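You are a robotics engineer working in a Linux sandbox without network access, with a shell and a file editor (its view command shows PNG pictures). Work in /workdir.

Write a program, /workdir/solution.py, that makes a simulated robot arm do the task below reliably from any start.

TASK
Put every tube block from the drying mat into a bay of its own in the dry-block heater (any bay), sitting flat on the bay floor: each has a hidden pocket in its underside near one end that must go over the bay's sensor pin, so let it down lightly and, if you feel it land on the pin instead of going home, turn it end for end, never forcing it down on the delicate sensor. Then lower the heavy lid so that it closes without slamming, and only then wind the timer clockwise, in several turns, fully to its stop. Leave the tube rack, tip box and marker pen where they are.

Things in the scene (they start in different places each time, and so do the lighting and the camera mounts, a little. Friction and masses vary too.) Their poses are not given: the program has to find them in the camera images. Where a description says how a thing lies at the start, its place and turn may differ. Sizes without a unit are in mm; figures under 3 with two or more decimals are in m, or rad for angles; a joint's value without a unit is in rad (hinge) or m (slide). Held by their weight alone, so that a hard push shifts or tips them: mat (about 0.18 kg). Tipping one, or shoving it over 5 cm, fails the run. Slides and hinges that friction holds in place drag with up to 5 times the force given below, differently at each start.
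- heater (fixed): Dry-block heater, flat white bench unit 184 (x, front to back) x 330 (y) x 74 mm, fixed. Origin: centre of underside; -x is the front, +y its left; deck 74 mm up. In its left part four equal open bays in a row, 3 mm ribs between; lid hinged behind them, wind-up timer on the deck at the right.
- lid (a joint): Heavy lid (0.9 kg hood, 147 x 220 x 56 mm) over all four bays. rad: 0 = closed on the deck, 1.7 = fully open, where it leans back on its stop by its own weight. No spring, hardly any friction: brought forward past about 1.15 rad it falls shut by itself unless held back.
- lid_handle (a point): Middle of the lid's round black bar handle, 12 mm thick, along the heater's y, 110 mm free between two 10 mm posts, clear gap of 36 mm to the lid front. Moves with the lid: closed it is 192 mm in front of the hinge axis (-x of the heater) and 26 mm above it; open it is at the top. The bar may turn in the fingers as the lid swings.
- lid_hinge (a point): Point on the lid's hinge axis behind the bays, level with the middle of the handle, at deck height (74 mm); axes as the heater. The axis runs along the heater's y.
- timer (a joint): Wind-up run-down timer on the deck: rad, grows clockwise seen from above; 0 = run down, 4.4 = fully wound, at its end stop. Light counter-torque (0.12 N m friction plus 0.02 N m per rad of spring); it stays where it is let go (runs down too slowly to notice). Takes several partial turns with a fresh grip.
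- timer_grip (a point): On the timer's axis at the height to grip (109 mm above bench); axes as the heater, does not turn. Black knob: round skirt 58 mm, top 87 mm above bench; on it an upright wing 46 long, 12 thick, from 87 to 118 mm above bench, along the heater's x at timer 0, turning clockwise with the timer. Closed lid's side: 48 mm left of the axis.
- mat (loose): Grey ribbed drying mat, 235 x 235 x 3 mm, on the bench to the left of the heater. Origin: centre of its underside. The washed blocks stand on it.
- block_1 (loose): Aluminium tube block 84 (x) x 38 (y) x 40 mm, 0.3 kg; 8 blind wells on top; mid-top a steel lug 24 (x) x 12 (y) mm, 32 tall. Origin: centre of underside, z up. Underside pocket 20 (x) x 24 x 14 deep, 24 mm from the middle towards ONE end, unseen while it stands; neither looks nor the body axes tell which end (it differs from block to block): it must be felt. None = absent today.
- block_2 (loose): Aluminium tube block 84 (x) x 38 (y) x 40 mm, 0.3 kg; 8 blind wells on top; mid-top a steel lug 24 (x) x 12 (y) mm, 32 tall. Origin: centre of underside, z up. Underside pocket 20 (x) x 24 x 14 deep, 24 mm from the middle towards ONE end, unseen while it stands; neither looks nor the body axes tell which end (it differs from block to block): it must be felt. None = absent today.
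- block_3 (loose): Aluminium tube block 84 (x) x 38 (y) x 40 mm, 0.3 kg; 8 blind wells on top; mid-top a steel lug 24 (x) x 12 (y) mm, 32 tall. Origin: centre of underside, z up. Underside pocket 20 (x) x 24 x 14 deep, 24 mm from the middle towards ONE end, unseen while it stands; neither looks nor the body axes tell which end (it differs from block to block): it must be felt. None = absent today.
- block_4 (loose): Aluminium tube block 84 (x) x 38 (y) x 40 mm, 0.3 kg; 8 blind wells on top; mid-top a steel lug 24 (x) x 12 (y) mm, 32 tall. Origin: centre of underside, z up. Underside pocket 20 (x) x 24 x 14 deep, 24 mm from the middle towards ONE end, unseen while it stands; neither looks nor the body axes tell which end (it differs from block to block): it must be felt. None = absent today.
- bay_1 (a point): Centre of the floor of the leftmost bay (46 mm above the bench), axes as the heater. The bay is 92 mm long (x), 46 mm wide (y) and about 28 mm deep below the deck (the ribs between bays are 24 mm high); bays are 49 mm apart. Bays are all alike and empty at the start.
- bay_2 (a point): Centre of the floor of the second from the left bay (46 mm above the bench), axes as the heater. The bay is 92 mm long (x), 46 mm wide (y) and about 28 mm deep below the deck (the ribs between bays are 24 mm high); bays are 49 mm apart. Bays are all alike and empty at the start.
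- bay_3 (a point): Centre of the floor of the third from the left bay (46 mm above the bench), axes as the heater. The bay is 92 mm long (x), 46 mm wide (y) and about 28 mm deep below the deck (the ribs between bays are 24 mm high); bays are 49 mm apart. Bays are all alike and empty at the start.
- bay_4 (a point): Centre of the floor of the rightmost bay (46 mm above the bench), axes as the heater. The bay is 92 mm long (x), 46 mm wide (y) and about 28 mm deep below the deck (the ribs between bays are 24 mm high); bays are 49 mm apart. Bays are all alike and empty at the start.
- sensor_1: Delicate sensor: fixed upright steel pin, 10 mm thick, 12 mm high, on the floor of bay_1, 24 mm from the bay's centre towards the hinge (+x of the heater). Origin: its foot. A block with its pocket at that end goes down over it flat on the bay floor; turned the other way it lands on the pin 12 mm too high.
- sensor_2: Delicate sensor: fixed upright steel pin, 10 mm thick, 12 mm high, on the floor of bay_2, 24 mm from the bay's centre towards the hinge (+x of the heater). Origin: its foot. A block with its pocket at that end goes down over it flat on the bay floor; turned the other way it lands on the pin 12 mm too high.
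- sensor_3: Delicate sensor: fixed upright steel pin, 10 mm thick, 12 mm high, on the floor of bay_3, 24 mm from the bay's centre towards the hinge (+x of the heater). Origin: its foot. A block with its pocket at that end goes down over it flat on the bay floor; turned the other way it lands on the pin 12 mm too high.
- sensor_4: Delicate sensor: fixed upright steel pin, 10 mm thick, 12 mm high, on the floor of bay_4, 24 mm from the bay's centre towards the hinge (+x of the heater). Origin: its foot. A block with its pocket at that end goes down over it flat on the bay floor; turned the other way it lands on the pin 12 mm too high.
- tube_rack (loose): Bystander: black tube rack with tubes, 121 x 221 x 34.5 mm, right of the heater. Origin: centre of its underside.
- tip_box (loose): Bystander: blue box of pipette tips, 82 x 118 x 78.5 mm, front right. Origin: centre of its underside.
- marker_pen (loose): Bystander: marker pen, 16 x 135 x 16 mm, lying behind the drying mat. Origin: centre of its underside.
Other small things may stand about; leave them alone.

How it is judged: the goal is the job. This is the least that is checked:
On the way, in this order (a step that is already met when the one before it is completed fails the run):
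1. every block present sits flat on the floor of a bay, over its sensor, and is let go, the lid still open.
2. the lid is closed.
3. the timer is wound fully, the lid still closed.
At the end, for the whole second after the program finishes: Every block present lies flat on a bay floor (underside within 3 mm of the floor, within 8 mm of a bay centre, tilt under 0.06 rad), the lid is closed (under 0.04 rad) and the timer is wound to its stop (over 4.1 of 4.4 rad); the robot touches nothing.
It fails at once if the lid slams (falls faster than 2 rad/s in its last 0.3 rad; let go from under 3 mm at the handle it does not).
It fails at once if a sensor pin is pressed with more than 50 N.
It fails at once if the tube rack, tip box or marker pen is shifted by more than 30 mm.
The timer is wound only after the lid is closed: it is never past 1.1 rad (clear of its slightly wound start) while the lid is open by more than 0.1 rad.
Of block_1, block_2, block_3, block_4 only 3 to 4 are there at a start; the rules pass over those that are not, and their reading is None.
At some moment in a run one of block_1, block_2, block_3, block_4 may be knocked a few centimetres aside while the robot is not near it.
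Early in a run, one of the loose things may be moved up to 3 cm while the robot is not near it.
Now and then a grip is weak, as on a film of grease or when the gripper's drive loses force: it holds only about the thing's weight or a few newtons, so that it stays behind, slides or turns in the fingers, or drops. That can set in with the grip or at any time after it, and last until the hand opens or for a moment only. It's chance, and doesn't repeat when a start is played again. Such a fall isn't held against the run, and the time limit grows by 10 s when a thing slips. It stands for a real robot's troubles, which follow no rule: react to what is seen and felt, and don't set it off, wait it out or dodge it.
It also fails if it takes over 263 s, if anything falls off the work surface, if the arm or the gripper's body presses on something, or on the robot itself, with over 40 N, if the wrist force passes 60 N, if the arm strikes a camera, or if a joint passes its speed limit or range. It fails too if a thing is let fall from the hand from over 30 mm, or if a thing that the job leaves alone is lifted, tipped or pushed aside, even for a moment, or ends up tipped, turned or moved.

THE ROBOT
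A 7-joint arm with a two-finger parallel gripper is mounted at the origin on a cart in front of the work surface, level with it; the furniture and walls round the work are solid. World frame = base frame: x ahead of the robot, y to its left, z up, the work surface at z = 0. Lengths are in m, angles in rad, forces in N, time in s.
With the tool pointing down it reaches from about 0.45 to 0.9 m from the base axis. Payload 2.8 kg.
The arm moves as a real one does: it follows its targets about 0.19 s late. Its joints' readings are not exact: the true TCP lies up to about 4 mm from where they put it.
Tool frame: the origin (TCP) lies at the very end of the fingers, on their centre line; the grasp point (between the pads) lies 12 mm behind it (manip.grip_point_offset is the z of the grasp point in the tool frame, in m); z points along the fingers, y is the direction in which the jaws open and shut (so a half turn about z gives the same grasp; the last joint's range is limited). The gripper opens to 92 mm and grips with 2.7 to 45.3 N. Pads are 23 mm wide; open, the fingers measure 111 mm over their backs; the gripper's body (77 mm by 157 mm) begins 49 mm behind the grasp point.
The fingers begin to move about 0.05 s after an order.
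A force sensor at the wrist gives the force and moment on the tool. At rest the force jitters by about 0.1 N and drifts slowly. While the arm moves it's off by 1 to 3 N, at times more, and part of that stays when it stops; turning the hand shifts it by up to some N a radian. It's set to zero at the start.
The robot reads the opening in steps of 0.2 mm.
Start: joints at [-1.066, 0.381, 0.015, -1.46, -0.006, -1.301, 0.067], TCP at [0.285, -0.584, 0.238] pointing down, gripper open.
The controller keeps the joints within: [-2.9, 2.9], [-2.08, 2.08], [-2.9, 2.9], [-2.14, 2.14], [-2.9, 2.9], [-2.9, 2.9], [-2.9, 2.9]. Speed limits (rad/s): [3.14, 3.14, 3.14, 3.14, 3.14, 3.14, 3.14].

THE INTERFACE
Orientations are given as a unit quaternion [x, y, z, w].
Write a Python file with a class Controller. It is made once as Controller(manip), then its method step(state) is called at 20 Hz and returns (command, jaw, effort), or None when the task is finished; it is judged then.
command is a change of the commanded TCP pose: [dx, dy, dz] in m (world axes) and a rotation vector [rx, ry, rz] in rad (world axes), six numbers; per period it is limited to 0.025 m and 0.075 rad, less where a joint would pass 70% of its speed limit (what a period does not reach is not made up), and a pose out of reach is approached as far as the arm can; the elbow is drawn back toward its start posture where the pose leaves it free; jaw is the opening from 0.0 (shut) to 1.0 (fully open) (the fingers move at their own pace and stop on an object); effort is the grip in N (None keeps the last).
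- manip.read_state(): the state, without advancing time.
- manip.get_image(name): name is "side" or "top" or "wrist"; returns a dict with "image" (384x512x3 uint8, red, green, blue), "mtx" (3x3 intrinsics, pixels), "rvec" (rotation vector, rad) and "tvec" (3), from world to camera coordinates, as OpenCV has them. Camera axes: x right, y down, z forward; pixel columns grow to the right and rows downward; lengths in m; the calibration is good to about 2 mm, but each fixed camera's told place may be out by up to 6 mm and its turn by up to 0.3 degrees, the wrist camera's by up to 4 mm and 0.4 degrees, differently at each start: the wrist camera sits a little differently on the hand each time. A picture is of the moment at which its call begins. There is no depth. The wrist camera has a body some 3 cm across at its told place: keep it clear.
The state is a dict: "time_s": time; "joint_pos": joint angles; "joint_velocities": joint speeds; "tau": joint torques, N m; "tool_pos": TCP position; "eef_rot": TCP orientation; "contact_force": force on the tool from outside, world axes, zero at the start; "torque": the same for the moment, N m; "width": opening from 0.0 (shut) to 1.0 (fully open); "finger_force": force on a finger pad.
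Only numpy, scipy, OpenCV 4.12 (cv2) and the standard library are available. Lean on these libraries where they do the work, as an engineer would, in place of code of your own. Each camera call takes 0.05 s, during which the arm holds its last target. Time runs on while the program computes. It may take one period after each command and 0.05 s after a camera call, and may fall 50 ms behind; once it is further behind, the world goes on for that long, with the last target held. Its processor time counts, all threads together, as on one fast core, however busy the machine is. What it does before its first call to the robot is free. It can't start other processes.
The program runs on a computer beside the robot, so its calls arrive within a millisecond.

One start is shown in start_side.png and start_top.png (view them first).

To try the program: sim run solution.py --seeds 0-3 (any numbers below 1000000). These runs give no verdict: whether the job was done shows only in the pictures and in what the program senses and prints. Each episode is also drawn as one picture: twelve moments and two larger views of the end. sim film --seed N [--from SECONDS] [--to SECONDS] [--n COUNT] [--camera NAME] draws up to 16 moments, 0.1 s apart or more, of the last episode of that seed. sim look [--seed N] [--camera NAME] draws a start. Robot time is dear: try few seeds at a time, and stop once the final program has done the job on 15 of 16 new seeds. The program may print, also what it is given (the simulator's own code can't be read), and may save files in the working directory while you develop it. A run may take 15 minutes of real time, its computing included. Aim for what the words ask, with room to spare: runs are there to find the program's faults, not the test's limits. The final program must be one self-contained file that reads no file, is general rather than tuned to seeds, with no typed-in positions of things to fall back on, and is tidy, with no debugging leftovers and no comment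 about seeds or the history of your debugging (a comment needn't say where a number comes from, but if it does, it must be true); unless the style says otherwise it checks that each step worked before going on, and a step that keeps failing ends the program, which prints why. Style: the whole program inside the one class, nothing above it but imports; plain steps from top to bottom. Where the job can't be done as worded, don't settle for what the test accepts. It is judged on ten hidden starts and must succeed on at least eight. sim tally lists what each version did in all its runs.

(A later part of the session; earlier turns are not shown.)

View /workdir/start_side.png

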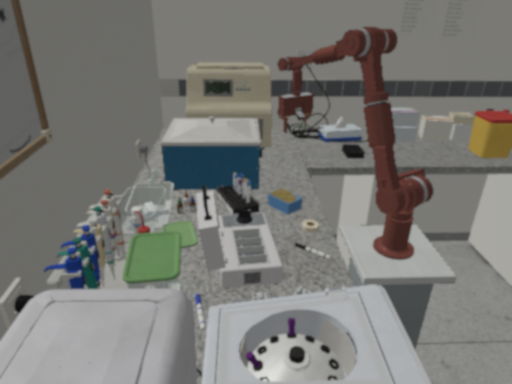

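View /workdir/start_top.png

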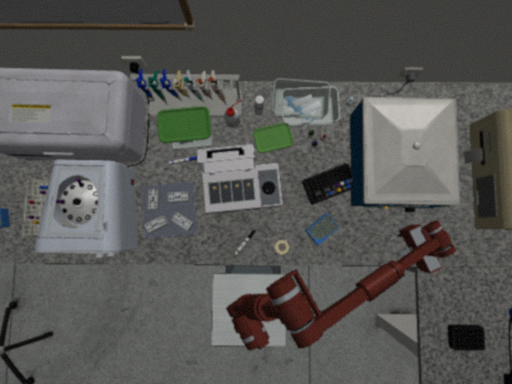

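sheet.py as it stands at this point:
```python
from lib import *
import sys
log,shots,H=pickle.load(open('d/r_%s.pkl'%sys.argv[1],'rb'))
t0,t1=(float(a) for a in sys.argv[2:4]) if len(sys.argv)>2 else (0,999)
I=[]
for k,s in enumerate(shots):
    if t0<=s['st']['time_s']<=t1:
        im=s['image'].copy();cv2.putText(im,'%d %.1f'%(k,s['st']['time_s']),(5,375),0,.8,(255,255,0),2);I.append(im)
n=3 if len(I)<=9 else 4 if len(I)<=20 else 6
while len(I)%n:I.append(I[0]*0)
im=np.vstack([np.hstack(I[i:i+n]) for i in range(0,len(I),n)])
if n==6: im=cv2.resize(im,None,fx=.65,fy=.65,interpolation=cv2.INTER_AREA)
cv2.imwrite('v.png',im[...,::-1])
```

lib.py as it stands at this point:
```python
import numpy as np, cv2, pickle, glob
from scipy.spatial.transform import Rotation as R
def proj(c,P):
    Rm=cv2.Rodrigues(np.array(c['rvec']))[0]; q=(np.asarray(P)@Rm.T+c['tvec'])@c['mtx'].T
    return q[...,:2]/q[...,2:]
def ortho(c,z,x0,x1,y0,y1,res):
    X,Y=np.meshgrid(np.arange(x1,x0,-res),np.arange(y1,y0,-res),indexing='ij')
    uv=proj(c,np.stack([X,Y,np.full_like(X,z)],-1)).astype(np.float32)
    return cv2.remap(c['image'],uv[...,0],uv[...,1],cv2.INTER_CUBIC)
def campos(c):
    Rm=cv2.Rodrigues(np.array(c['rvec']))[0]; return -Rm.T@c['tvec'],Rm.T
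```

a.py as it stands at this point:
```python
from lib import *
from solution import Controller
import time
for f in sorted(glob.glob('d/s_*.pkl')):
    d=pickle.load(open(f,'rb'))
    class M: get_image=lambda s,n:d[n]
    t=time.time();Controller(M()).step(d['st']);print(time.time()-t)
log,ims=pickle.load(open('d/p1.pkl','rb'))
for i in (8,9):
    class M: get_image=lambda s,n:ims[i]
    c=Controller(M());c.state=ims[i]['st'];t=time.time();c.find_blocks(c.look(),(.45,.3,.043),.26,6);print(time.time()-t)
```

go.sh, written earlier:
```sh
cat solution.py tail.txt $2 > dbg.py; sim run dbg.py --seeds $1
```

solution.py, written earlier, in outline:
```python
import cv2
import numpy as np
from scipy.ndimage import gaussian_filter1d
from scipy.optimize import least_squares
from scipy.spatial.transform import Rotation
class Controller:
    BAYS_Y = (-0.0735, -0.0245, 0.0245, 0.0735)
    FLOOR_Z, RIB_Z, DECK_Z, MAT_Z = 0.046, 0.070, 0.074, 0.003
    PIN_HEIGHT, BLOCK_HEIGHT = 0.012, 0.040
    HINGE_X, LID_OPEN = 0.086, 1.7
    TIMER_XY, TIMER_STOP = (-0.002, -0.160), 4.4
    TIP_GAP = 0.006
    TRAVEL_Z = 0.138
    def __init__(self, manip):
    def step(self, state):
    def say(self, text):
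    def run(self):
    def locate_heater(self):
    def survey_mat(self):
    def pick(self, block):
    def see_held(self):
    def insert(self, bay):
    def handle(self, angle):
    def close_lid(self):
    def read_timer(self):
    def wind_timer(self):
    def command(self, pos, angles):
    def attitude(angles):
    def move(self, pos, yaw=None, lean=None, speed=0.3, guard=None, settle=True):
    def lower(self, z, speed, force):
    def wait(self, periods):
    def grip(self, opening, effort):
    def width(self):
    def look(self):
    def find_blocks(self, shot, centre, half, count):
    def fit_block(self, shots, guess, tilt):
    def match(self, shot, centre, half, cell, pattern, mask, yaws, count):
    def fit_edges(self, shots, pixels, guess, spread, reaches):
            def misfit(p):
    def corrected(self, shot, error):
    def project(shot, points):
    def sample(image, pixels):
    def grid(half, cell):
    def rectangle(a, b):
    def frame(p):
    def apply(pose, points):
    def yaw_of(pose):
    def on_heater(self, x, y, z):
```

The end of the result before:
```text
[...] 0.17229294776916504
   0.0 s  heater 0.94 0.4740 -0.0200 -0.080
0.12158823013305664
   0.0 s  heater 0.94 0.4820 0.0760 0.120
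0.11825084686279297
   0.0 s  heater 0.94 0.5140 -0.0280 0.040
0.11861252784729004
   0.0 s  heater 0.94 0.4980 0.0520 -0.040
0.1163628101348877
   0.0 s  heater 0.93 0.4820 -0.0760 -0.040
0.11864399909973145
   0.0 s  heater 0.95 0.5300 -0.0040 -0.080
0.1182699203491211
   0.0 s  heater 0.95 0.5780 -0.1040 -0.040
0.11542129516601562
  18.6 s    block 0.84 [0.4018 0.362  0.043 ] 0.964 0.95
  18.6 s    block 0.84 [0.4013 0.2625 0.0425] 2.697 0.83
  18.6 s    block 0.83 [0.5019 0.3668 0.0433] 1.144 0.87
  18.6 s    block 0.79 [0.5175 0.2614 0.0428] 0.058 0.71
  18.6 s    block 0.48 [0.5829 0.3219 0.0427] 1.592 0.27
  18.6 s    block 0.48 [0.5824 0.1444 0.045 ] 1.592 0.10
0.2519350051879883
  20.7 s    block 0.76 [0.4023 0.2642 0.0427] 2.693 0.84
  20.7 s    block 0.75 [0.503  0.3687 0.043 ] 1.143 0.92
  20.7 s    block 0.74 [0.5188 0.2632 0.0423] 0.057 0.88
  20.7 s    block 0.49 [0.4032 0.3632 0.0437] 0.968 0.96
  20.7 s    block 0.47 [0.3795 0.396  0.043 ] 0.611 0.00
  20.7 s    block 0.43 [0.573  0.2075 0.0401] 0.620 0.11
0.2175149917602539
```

```bash
cd /workdir; bash go.sh 1
```

```text
seed 1: stopped at 72.18 s: the force at the wrist passed 60 N (72.18 s, 0.37 s of it while the program computed)
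  peaks (forces smoothed over 0.04 s; joint_speed as a share of its limit): {'wrist_N': 60.56, 'joint_speed': 0.61}
  printed:
    TAG 34934
       0.0 s  heater 0.94 0.4820 0.0760 0.120
       7.6 s  heater 0.96 [ 4.817e-01  7.070e-02  1.129e-01 -2.400e-03  6.000e-04  4.000e-04
     -5.800e-03 -2.900e-03 -3.200e-03] 0.85
       9.9 s    block 0.81 [0.3419 0.2764 0.0404] 2.977 0.85
       9.9 s    block 0.81 [0.344  0.3994 0.0402] 0.195 0.83
       9.9 s    block 0.79 [0.4486 0.2768 0.0396] 2.809 0.76
       9.9 s    block 0.74 [0.4619 0.3874 0.0395] 1.607 0.76
       9.9 s    block 0.47 [0.4012 0.2135 0.0434] 0.099 0.25
       9.9 s    block 0.46 [0.5251 0.2403 0.0423] 1.655 0.12
      13.2 s    block 0.83 [0.3418 0.2772 0.0408] 2.974 0.86
      17.1 s  grip False 0.0239 z 0.0473 q [ 0.98  0.25 -0.22 -2.12  0.08 -0.78  2.45]
      17.1 s  held [ 0.5 -0.1  6.2] [-0.011  0.002 -1.   ] q 0.83 F [-1.3 -0.3 -1.1] in heater [-115.4  220.8   41.1]
      20.3 s  held [ 0.5 -0.1  6.6] [-0.018  0.002 -1.   ] q 0.81 F [-1.2 -0.4 -3.6] in heater [-116.9  220.7  130.5]
      22.6 s  held [ 0.2 -0.1  7.2] [-0.023 -0.003 -1.   ] q 0.63 F [-0.5  0.1 -3.1] in heater [  0.4 -73.4 130.2]
      26.5 s  landed 8.7
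      26.5 s  held [ 0.2 -0.3  7.2] [-0.027 -0.006 -1.   ] q 0.78 F [-1.3 -0.3  3.8] in heater [  1.3 -73.7  94.7]
      31.2 s  held [ 0.4 -0.2  6.8] [-0.026 -0.011 -1.   ] q 0.69 F [-1.9  4.3 -3.3] in heater [  0.  -73.4 131.3]
      35.5 s  landed -2.6
      35.5 s  held [ 0.2 -0.4  7.2] [-0.029 -0.01  -1.   ] q 0.77 F [-1.7  4.   5.9] in heater [ -0.3 -73.9  83. ]
      37.3 s  placed [ -0.  -73.7  82.2] [-0.015  0.011  1.   ] 0.72
      42.0 s    block 0.78 [0.4481 0.2781 0.0407] 2.804 0.87
      45.5 s  grip False 0.0239 z 0.0472 q [ 0.73  0.37 -0.11 -1.94  0.05 -0.83  2.49]
      45.5 s  held [ 0.1 -0.1  6. ] [-0.011  0.002 -1.   ] q 0.87 F [-1.2 -0.3  1. ] in heater [ -9.9 209.7  41.2]
      48.4 s  held [ 0.  -0.1  6.2] [-0.018  0.001 -1.   ] q 0.87 F [-1.2  0.  -2. ] in heater [-10.4 209.5 131.3]
      51.7 s  held [-0.3 -0.1  6.9] [-0.023 -0.003 -1.   ] q 0.63 F [-0.5 -0.3 -2.4] in heater [ -0.5 -24.2 131. ]
      55.2 s  landed 8.8
      55.2 s  held [-0.4 -0.3  6.9] [-0.025 -0.004 -1.   ] q 0.74 F [-1.8  0.   7.2] in heater [  1.2 -24.6  94.7]
      60.6 s  held [-0.2 -0.2  6.6] [-0.024 -0.01  -1.   ] q 0.68 F [-1.9  3.7 -2.4] in heater [ -0.2 -24.7 131.5]
      64.9 s  landed -2.6
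      64.9 s  held [-0.3 -0.4  6.9] [-0.025 -0.008 -1.   ] q 0.79 F [-2.3  3.7  6.9] in heater [ -0.1 -24.9  83. ]
      66.8 s  placed [  0.1 -24.8  82.4] [-0.018  0.033  0.999] 0.88
      70.4 s    block 0.66 [0.4205 0.4434 0.0415] 1.799 0.90
seed 1 drawn, picture: /workdir/pics/film_10_1.png
1 run
```

```bash
cd /workdir; python3 sheet.py 34934
```

View /workdir/v.png

View /workdir/pics/film_10_1.png

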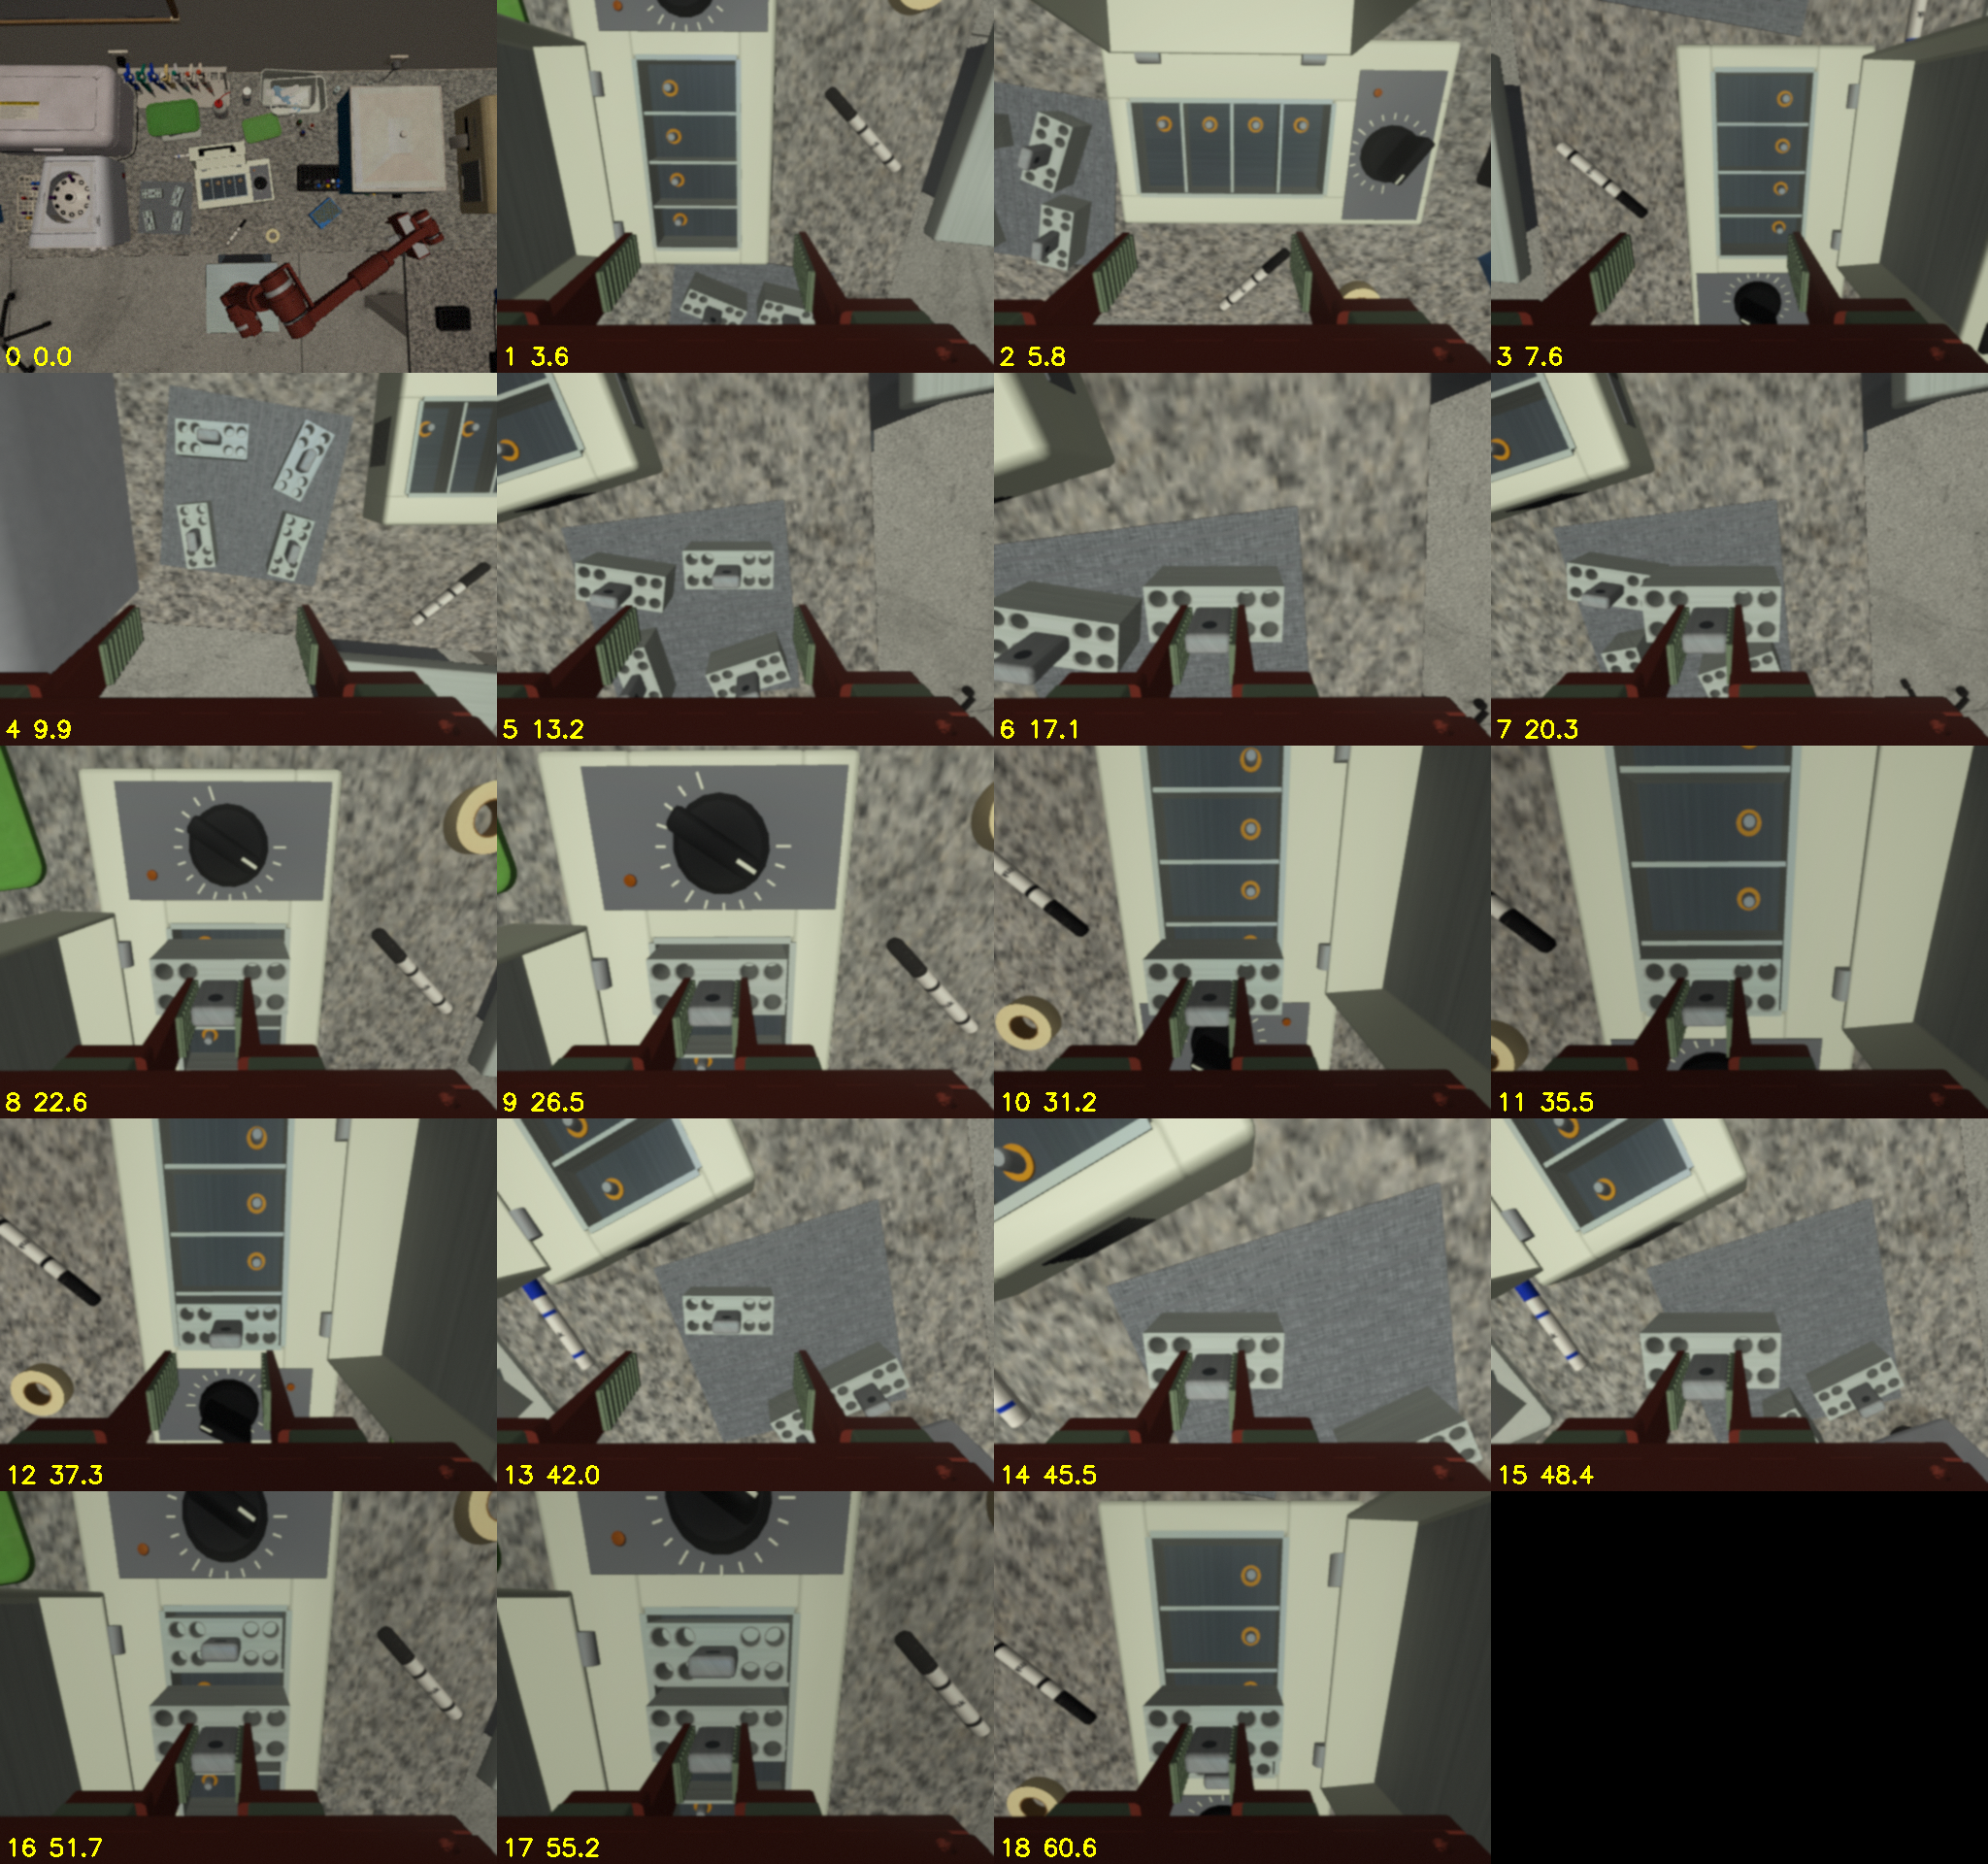

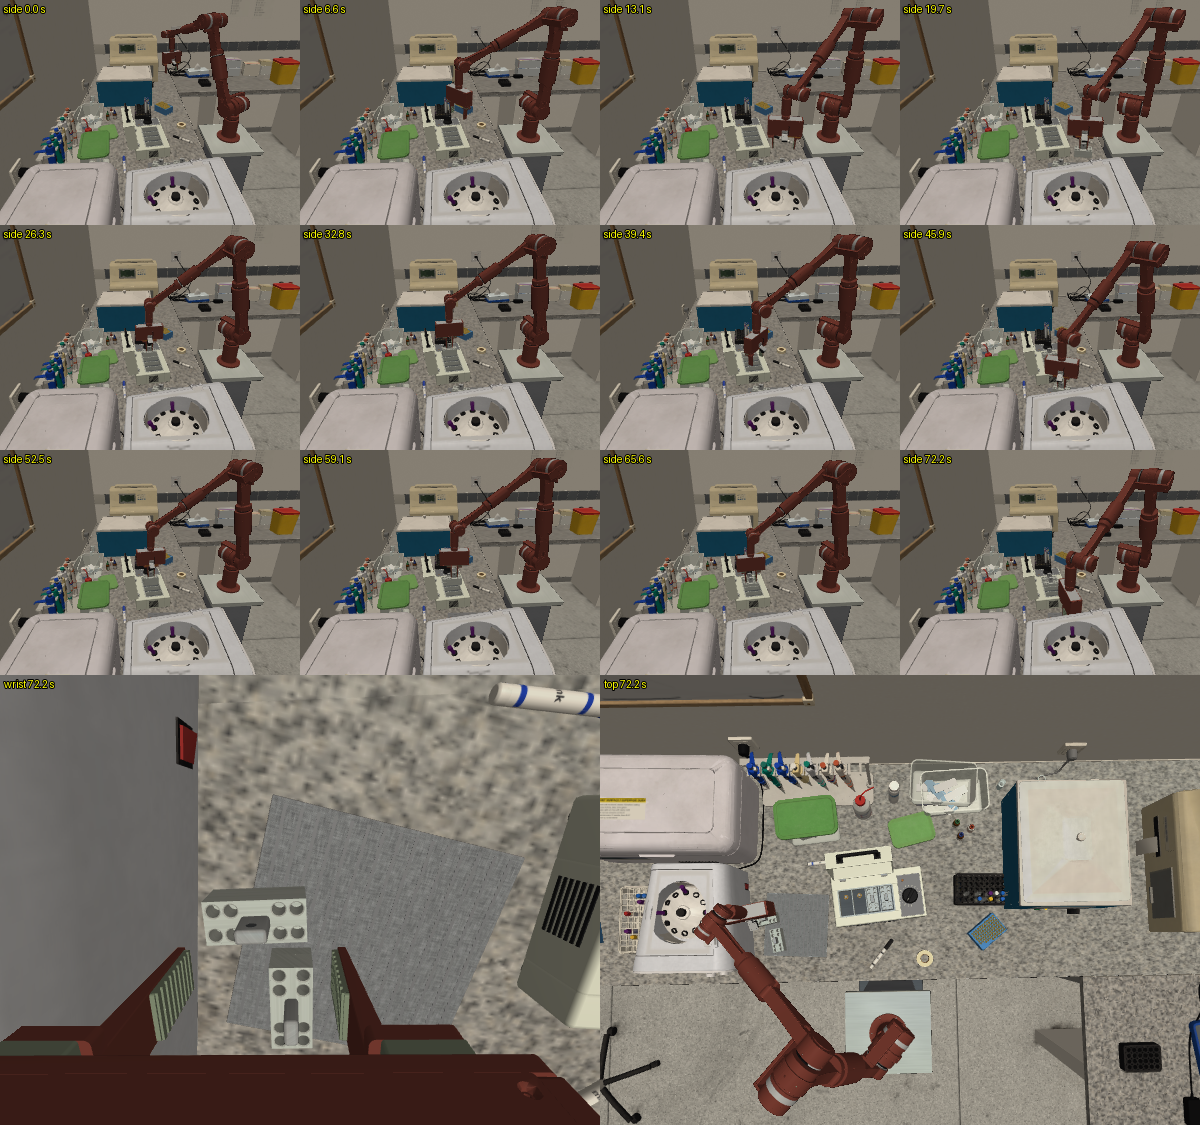

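```bash
cd /workdir; cat > a.py <<'E'
from lib import *
from solution import Controller
np.set_printoptions(precision=2,suppress=True,linewidth=150)
log,shots,H=pickle.load(open('d/r_34934.pkl','rb'))
for l in log:
    t=l['time_s']
    if (13.2<t<20.4 and round(t*20)%4==0) or 25.6<t<26.6 or (22.6<t<25.6 and round(t*20)%4==0): print('%.2f'%t,l['cp']*1000,(l['tool_pos']-l['cp'])*1000,l['contact_force'],l['torque'],'%.1f %.1f'%(l['width']*92,l['finger_force']),l['joint_pos'][2:4])
def load(s,err):
    class M: get_image=lambda _,n:s
    c=Controller(M());c.state=s['st'];c.camera_error=err;return c,c.look()
_,ims=pickle.load(open('d/p1.pkl','rb'))
for S,g in((shots[1:4],[.4817,.0707,.113]),([ims[i] for i in(3,4,5,7)],[.5387,-.0164,-.09])):
    c=load(S[0],np.zeros(6))[0];S=[load(s,np.zeros(6))[1] for s in S]
    o=np.vstack([c.rectangle(0.046, 0.023) + [0, y, .07] for y in c.BAYS_Y]);outer=((abs(o[...,0])>.0459)|(abs(o[...,1])>.096))[...,None]*[0,0,1]
    f,q=c.fit_edges(S,lambda p,s:c.project(c.corrected(s,p[3:9]),c.apply(c.frame([p[0],p[1],0,p[2],0,0]),o+outer*p[9])),g+[0]*7,[.02,.02,.1]+[.003]*3+[.004]*3+[.01],(8,4,2,2));print(f*1000,q)
out=[]
for s,e in((shots[4],shots[4]['err']),(ims[8],np.zeros(6))):
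    c,s=load(s,e);x,y=c.grid(.3,.002);uv=c.project(s,np.stack([x+.42,y+.33,0*x],-1))
    g=np.log(s['grey']+5);d=abs(cv2.GaussianBlur(g,(0,0),1.2)-cv2.GaussianBlur(g,(0,0),2.5));d=cv2.blur(d,(7,7))
    out.append(np.hstack([c.sample(s['grey'],uv)[::-1,::-1],np.clip(c.sample(d,uv)*5000,0,255)[::-1,::-1]]))
    print(c.sample(d,uv)[150,200:280:3]*1000)
cv2.imwrite('v.png',cv2.resize(np.vstack(out),None,fx=2,fy=2))
E
python3 a.py
```

View /workdir/v.png

```text
13.22 [341.86 276.42 137.66] [ 0.06 -0.18  0.29] [-0.96 -0.56  0.44] [ 0.    0.02 -0.02] 92.0 0.0 [-0.08 -2.07]
13.42 [341.85 276.59 125.89] [ 0.24 -0.12 12.16] [-1.23 -0.34  0.23] [-0.01  0.02 -0.02] 76.1 0.0 [-0.08 -2.07]
13.62 [341.8  277.09  91.41] [ 2.68  2.36 35.78] [-1.35 -0.5   0.38] [ 0.01  0.02 -0.02] 48.6 0.0 [-0.09 -2.08]
13.82 [341.8  277.17  85.82] [ 0.76  1.14 13.16] [-0.64 -0.9  -1.03] [-0.    0.03 -0.02] 47.9 0.0 [-0.11 -2.1 ]
14.02 [341.8  277.17  85.82] [0.97 0.29 2.55] [-0.98 -0.5  -0.26] [-0.01  0.01 -0.01] 47.9 0.0 [-0.12 -2.11]
14.22 [341.8  277.17  85.82] [0.62 0.12 0.43] [-0.93 -0.34 -0.04] [ 0.    0.02 -0.01] 47.9 0.0 [-0.12 -2.11]
14.42 [341.8  277.17  85.75] [-0.14  0.14 -0.62] [-1.46 -0.31 -0.2 ] [ 0.    0.   -0.01] 47.9 0.0 [-0.12 -2.11]
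14.62 [341.8  277.17  81.25] [-0.29  0.21  3.41] [-1.28 -0.11 -0.03] [ 0.01  0.02 -0.01] 47.9 0.0 [-0.12 -2.11]
14.82 [341.8  277.17  70.5 ] [-0.27  0.24  9.89] [-1.15 -0.52  0.14] [ 0.    0.02 -0.02] 47.9 0.0 [-0.13 -2.12]
15.02 [341.8  277.17  59.36] [-0.39  0.18 11.4 ] [-1.13 -1.06  0.24] [-0.    0.01 -0.  ] 47.9 0.0 [-0.15 -2.12]
15.22 [341.8  277.17  49.41] [-0.43  0.2  10.42] [-1.41 -0.23 -0.45] [ 0.    0.02 -0.01] 47.9 0.0 [-0.18 -2.12]
15.42 [341.8  277.17  46.82] [-0.5   0.16  3.4 ] [-0.8  -0.53  0.32] [-0.01  0.02 -0.01] 47.9 0.0 [-0.21 -2.13]
15.62 [341.8  277.17  46.82] [-0.41  0.17 -0.3 ] [-1.22 -0.46 -0.14] [-0.01  0.02 -0.01] 47.9 0.0 [-0.22 -2.13]
15.82 [341.8  277.17  46.82] [-0.31  0.15 -0.8 ] [-1.19 -0.35 -0.25] [-0.01  0.02 -0.02] 47.9 0.0 [-0.22 -2.13]
16.02 [341.8  277.17  46.82] [-0.16 -0.07 -0.77] [-1.31 -0.34  0.04] [-0.01  0.02 -0.02] 47.9 0.0 [-0.22 -2.13]
16.22 [341.8  277.17  46.82] [-0.43 -0.37 -0.77] [-1.43 -0.6   0.11] [-0.    0.02 -0.01] 47.9 0.0 [-0.22 -2.13]
16.42 [341.8  277.17  46.82] [-0.65 -0.61 -0.77] [-1.25 -0.24 -0.04] [-0.01  0.02 -0.02] 47.9 0.0 [-0.22 -2.13]
16.62 [341.8  277.17  46.82] [-0.46 -0.46 -0.6 ] [-1.21 -0.06  0.25] [-0.    0.01 -0.02] 47.9 0.0 [-0.22 -2.13]
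16.82 [341.8  277.17  46.82] [0.19 0.21 0.11] [-1.6  -0.38  0.2 ] [-0.01  0.02 -0.02] 47.9 0.0 [-0.22 -2.12]
17.02 [341.8  277.17  46.82] [0.34 0.43 0.46] [-1.26 -0.17 -1.  ] [ 0.04  0.05 -0.03] 23.9 40.0 [-0.22 -2.12]
17.22 [341.8  277.17  50.73] [ 0.35  0.45 -3.41] [-1.25 -0.38 -2.19] [ 0.01  0.03 -0.01] 23.9 40.0 [-0.22 -2.12]
17.42 [341.8  277.17  78.74] [ -0.36  -0.44 -26.98] [-1.54 -0.52 -4.55] [-0.03  0.05 -0.01] 23.9 40.0 [-0.22 -2.12]
17.62 [341.8  277.17 114.97] [  0.69   0.05 -38.76] [-1.54  0.08 -4.22] [ 0.02  0.02 -0.02] 23.9 40.0 [-0.23 -2.1 ]
17.82 [341.8  277.17 136.69] [  0.92   0.43 -26.75] [-1.   -0.23 -4.09] [ 0.01  0.03 -0.01] 23.9 40.0 [-0.23 -2.07]
18.02 [341.8  277.17 138.  ] [ 0.66  0.87 -5.3 ] [-1.17 -0.21 -2.96] [ 0.01  0.02 -0.02] 23.9 40.0 [-0.24 -2.05]
18.22 [341.8  277.17 138.  ] [-0.3   1.31 -0.32] [-1.16 -0.28 -3.11] [ 0.04  0.07 -0.01] 23.9 40.0 [-0.24 -2.05]
18.42 [341.8  277.17 138.  ] [-0.08  0.67  0.57] [-1.33 -0.46 -3.44] [ 0.    0.02 -0.01] 23.9 40.0 [-0.24 -2.05]
18.62 [341.8  277.17 138.  ] [0.41 0.01 0.9 ] [-0.89 -0.15 -3.63] [ 0.    0.02 -0.01] 23.9 40.0 [-0.24 -2.05]
18.82 [341.8  277.17 138.  ] [ 0.71 -0.38  0.9 ] [-1.13 -0.48 -3.64] [ 0.01  0.02 -0.01] 23.9 40.0 [-0.24 -2.05]
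19.02 [341.8  277.17 138.  ] [ 0.99 -0.32  0.91] [-1.08 -0.57 -3.66] [ 0.01  0.02 -0.01] 23.9 40.0 [-0.24 -2.05]
19.22 [341.8  277.17 138.  ] [ 1.2  -0.13  0.9 ] [-1.01 -0.8  -3.56] [0.   0.02 0.  ] 23.9 40.0 [-0.24 -2.05]
19.42 [341.8  277.17 138.  ] [ 1.03 -0.28  0.61] [-0.89 -0.61 -3.68] [-0.01  0.01 -0.01] 23.9 40.0 [-0.24 -2.05]
19.62 [341.8  277.17 138.  ] [ 0.03 -0.79 -0.24] [-1.28 -0.42 -3.48] [ 0.01  0.02 -0.02] 23.9 40.0 [-0.24 -2.05]
19.82 [341.8  277.17 138.  ] [-0.56 -0.3  -0.77] [-1.16 -0.48 -3.49] [ 0.    0.02 -0.01] 23.9 40.0 [-0.24 -2.05]
20.02 [341.8  277.17 138.  ] [-1.    0.26 -0.98] [-1.18 -0.44 -3.53] [ 0.01  0.02 -0.02] 23.9 40.0 [-0.23 -2.05]
20.22 [341.8  277.17 138.  ] [-1.1   0.19 -0.98] [-1.25 -0.25 -3.48] [ 0.01  0.03 -0.01] 23.9 40.0 [-0.23 -2.05]
22.62 [489.94  -2.32 137.72] [ 0.25  0.35 -0.38] [-0.55  0.05 -3.13] [-0.01  0.   -0.  ] 23.9 40.0 [-0.4  -1.91]
22.82 [489.89  -2.23 132.58] [0.95 0.13 4.85] [-0.42 -0.25 -3.11] [-0.01  0.01  0.  ] 23.9 40.0 [-0.39 -1.91]
23.02 [489.83  -2.14 127.16] [1.95 0.13 7.71] [-0.44  0.24 -3.05] [-0.   -0.   -0.02] 23.9 40.0 [-0.38 -1.91]
23.22 [489.83  -2.14 127.16] [0.64 0.09 2.22] [ 0.16 -0.44 -3.56] [0.01 0.02 0.  ] 23.9 40.0 [-0.37 -1.92]
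23.42 [489.83  -2.14 127.16] [-0.28  0.02  0.38] [-0.5  -0.17 -3.12] [ 0.01  0.03 -0.01] 23.9 40.0 [-0.37 -1.92]
23.62 [489.83  -2.14 127.16] [-0.01 -0.1  -1.18] [-0.45 -0.17 -3.2 ] [ 0.  0. -0.] 23.9 40.0 [-0.36 -1.93]
23.82 [489.83  -2.14 127.16] [ 0.01 -0.12 -1.52] [-0.53 -0.35 -3.18] [ 0.01  0.01 -0.  ] 23.9 40.0 [-0.35 -1.93]
24.02 [489.83  -2.14 127.16] [ 0.26 -0.05 -0.3 ] [-0.44  0.1  -3.6 ] [-0.    0.01 -0.01] 23.9 40.0 [-0.35 -1.93]
24.22 [489.83  -2.14 125.76] [ 0.33 -0.02  1.52] [-0.66  0.09 -3.44] [-0.    0.01 -0.01] 23.9 40.0 [-0.34 -1.93]
24.42 [489.83  -2.14 122.96] [0.39 0.03 3.35] [-0.6  -0.04 -3.51] [ 0.01  0.01 -0.02] 23.9 40.0 [-0.33 -1.93]
24.62 [489.83  -2.14 120.16] [0.53 0.07 4.47] [-0.49 -0.12 -3.52] [-0.    0.01 -0.  ] 23.9 40.0 [-0.33 -1.94]
24.82 [489.83  -2.14 117.36] [0.49 0.05 4.2 ] [-0.56 -0.14 -3.41] [-0.    0.02 -0.  ] 23.9 40.0 [-0.32 -1.94]
25.02 [489.83  -2.14 114.56] [0.41 0.02 3.69] [-0.27 -0.43 -3.36] [0.   0.02 0.  ] 23.9 40.0 [-0.32 -1.94]
25.22 [489.83  -2.14 111.76] [ 0.39 -0.    3.5 ] [-0.4   0.12 -3.2 ] [-0.01  0.02 -0.  ] 23.9 40.0 [-0.31 -1.95]
25.42 [489.83  -2.14 108.96] [ 0.38 -0.03  3.46] [-0.87 -0.13 -3.24] [ 0.    0.01 -0.01] 23.9 40.0 [-0.31 -1.95]
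25.62 [489.83  -2.14 106.16] [ 0.38 -0.1   3.46] [-0.37 -0.09 -3.53] [0.   0.02 0.  ] 23.9 40.0 [-0.3  -1.95]
25.67 [489.83  -2.14 105.46] [ 0.39 -0.11  3.47] [-0.18 -0.21 -3.35] [ 0.01  0.01 -0.01] 23.9 40.0 [-0.3  -1.95]
25.72 [489.83  -2.14 104.76] [ 0.4  -0.13  3.48] [-0.29 -0.08 -3.58] [0.   0.01 0.  ] 23.9 40.0 [-0.3  -1.95]
25.77 [489.83  -2.14 104.06] [ 0.4  -0.14  3.48] [-0.43  0.05 -3.31] [ 0.    0.02 -0.01] 23.9 40.0 [-0.3  -1.95]
25.82 [489.83  -2.14 103.36] [ 0.4  -0.18  3.48] [-0.67 -0.01 -3.35] [ 0.01  0.02 -0.01] 23.9 40.0 [-0.3  -1.95]
25.87 [489.83  -2.14 102.66] [ 0.39 -0.21  3.48] [-0.57  0.18 -3.5 ] [ 0.    0.01 -0.01] 23.9 40.0 [-0.3  -1.96]
25.92 [489.83  -2.14 101.96] [ 0.41 -0.24  3.5 ] [-0.41 -0.07 -3.44] [ 0.01  0.01 -0.01] 23.9 40.0 [-0.3  -1.96]
25.97 [489.83  -2.14 101.26] [ 0.4  -0.25  3.49] [-0.26 -0.11 -3.2 ] [-0.01  0.01 -0.01] 23.9 40.0 [-0.3  -1.96]
26.02 [489.83  -2.14 100.56] [ 0.4  -0.18  3.48] [-0.5  -0.28 -3.4 ] [ 0.01  0.03 -0.02] 23.9 40.0 [-0.29 -1.96]
26.07 [489.83  -2.14  99.86] [ 0.39 -0.14  3.46] [-0.21 -0.44 -3.34] [ 0.01  0.01 -0.01] 23.9 40.0 [-0.29 -1.96]
26.12 [489.83  -2.14  99.16] [ 0.39 -0.11  3.46] [-0.49 -0.49 -3.59] [-0.    0.02 -0.01] 23.9 40.0 [-0.29 -1.96]
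26.17 [489.83  -2.14 101.98] [ 0.36 -0.12  0.  ] [-2.28 -0.04  0.85] [ 0.02  0.11 -0.01] 23.9 40.0 [-0.29 -1.96]
26.22 [489.83  -2.14 101.98] [ 0.87 -0.2  -0.04] [-1.3  -0.04  1.89] [0.04 0.12 0.01] 23.9 40.0 [-0.29 -1.96]
26.27 [489.83  -2.14 101.98] [ 1.06 -0.22 -0.06] [-1.51 -0.15  2.43] [ 0.02  0.12 -0.  ] 23.9 40.0 [-0.29 -1.96]
26.32 [489.83  -2.14 101.98] [ 1.07 -0.2  -0.07] [-1.88 -0.23  3.14] [-0.    0.18 -0.01] 23.9 40.0 [-0.29 -1.96]
26.37 [489.83  -2.14 101.98] [ 1.14 -0.18 -0.07] [-1.78 -0.13  3.41] [-0.    0.15 -0.02] 23.9 40.0 [-0.29 -1.96]
26.42 [489.83  -2.14 101.98] [ 1.11 -0.18 -0.09] [-1.68 -0.34  3.59] [-0.01  0.08 -0.01] 23.9 40.0 [-0.29 -1.96]
26.47 [489.83  -2.14 102.1 ] [ 1.09 -0.14 -0.22] [-1.35 -0.28  3.76] [-0.04  0.03 -0.01] 23.9 40.0 [-0.29 -1.96]
26.57 [489.83  -2.14 102.63] [ 1.1  -0.03 -0.73] [-0.79 -0.34  3.18] [-0.04 -0.04  0.  ] 23.9 40.0 [-0.29 -1.96]
[481.54  70.82 115.86  -2.64   0.68   2.77  -3.86  -2.2   -0.17   3.78] 1.0
[538.64 -16.35 -90.75   1.69   2.63   3.    -0.27  -5.2   -2.37   3.25] 1.0
[ 6.18  6.65  4.96  9.89 16.67 23.01 16.81 16.21 23.98 22.9  22.94 29.11 20.88 21.92 13.04  1.62  1.36  1.38  2.12  3.04  2.51  1.6   1.55  2.03
  1.86  2.14  1.47]
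[11.89 28.55 26.01 21.39 15.9  17.49 27.38 18.7  22.59 18.66 22.45 31.17 23.3  15.66 28.9  28.88  9.93  2.43  1.75  2.29  1.45  1.53  2.13  1.46
  1.42  1.02  1.25]
[ WARN:0@1.353] global loadsave.cpp:1063 imwrite_ Unsupported depth image for selected encoder is fallbacked to CV_8U.
```

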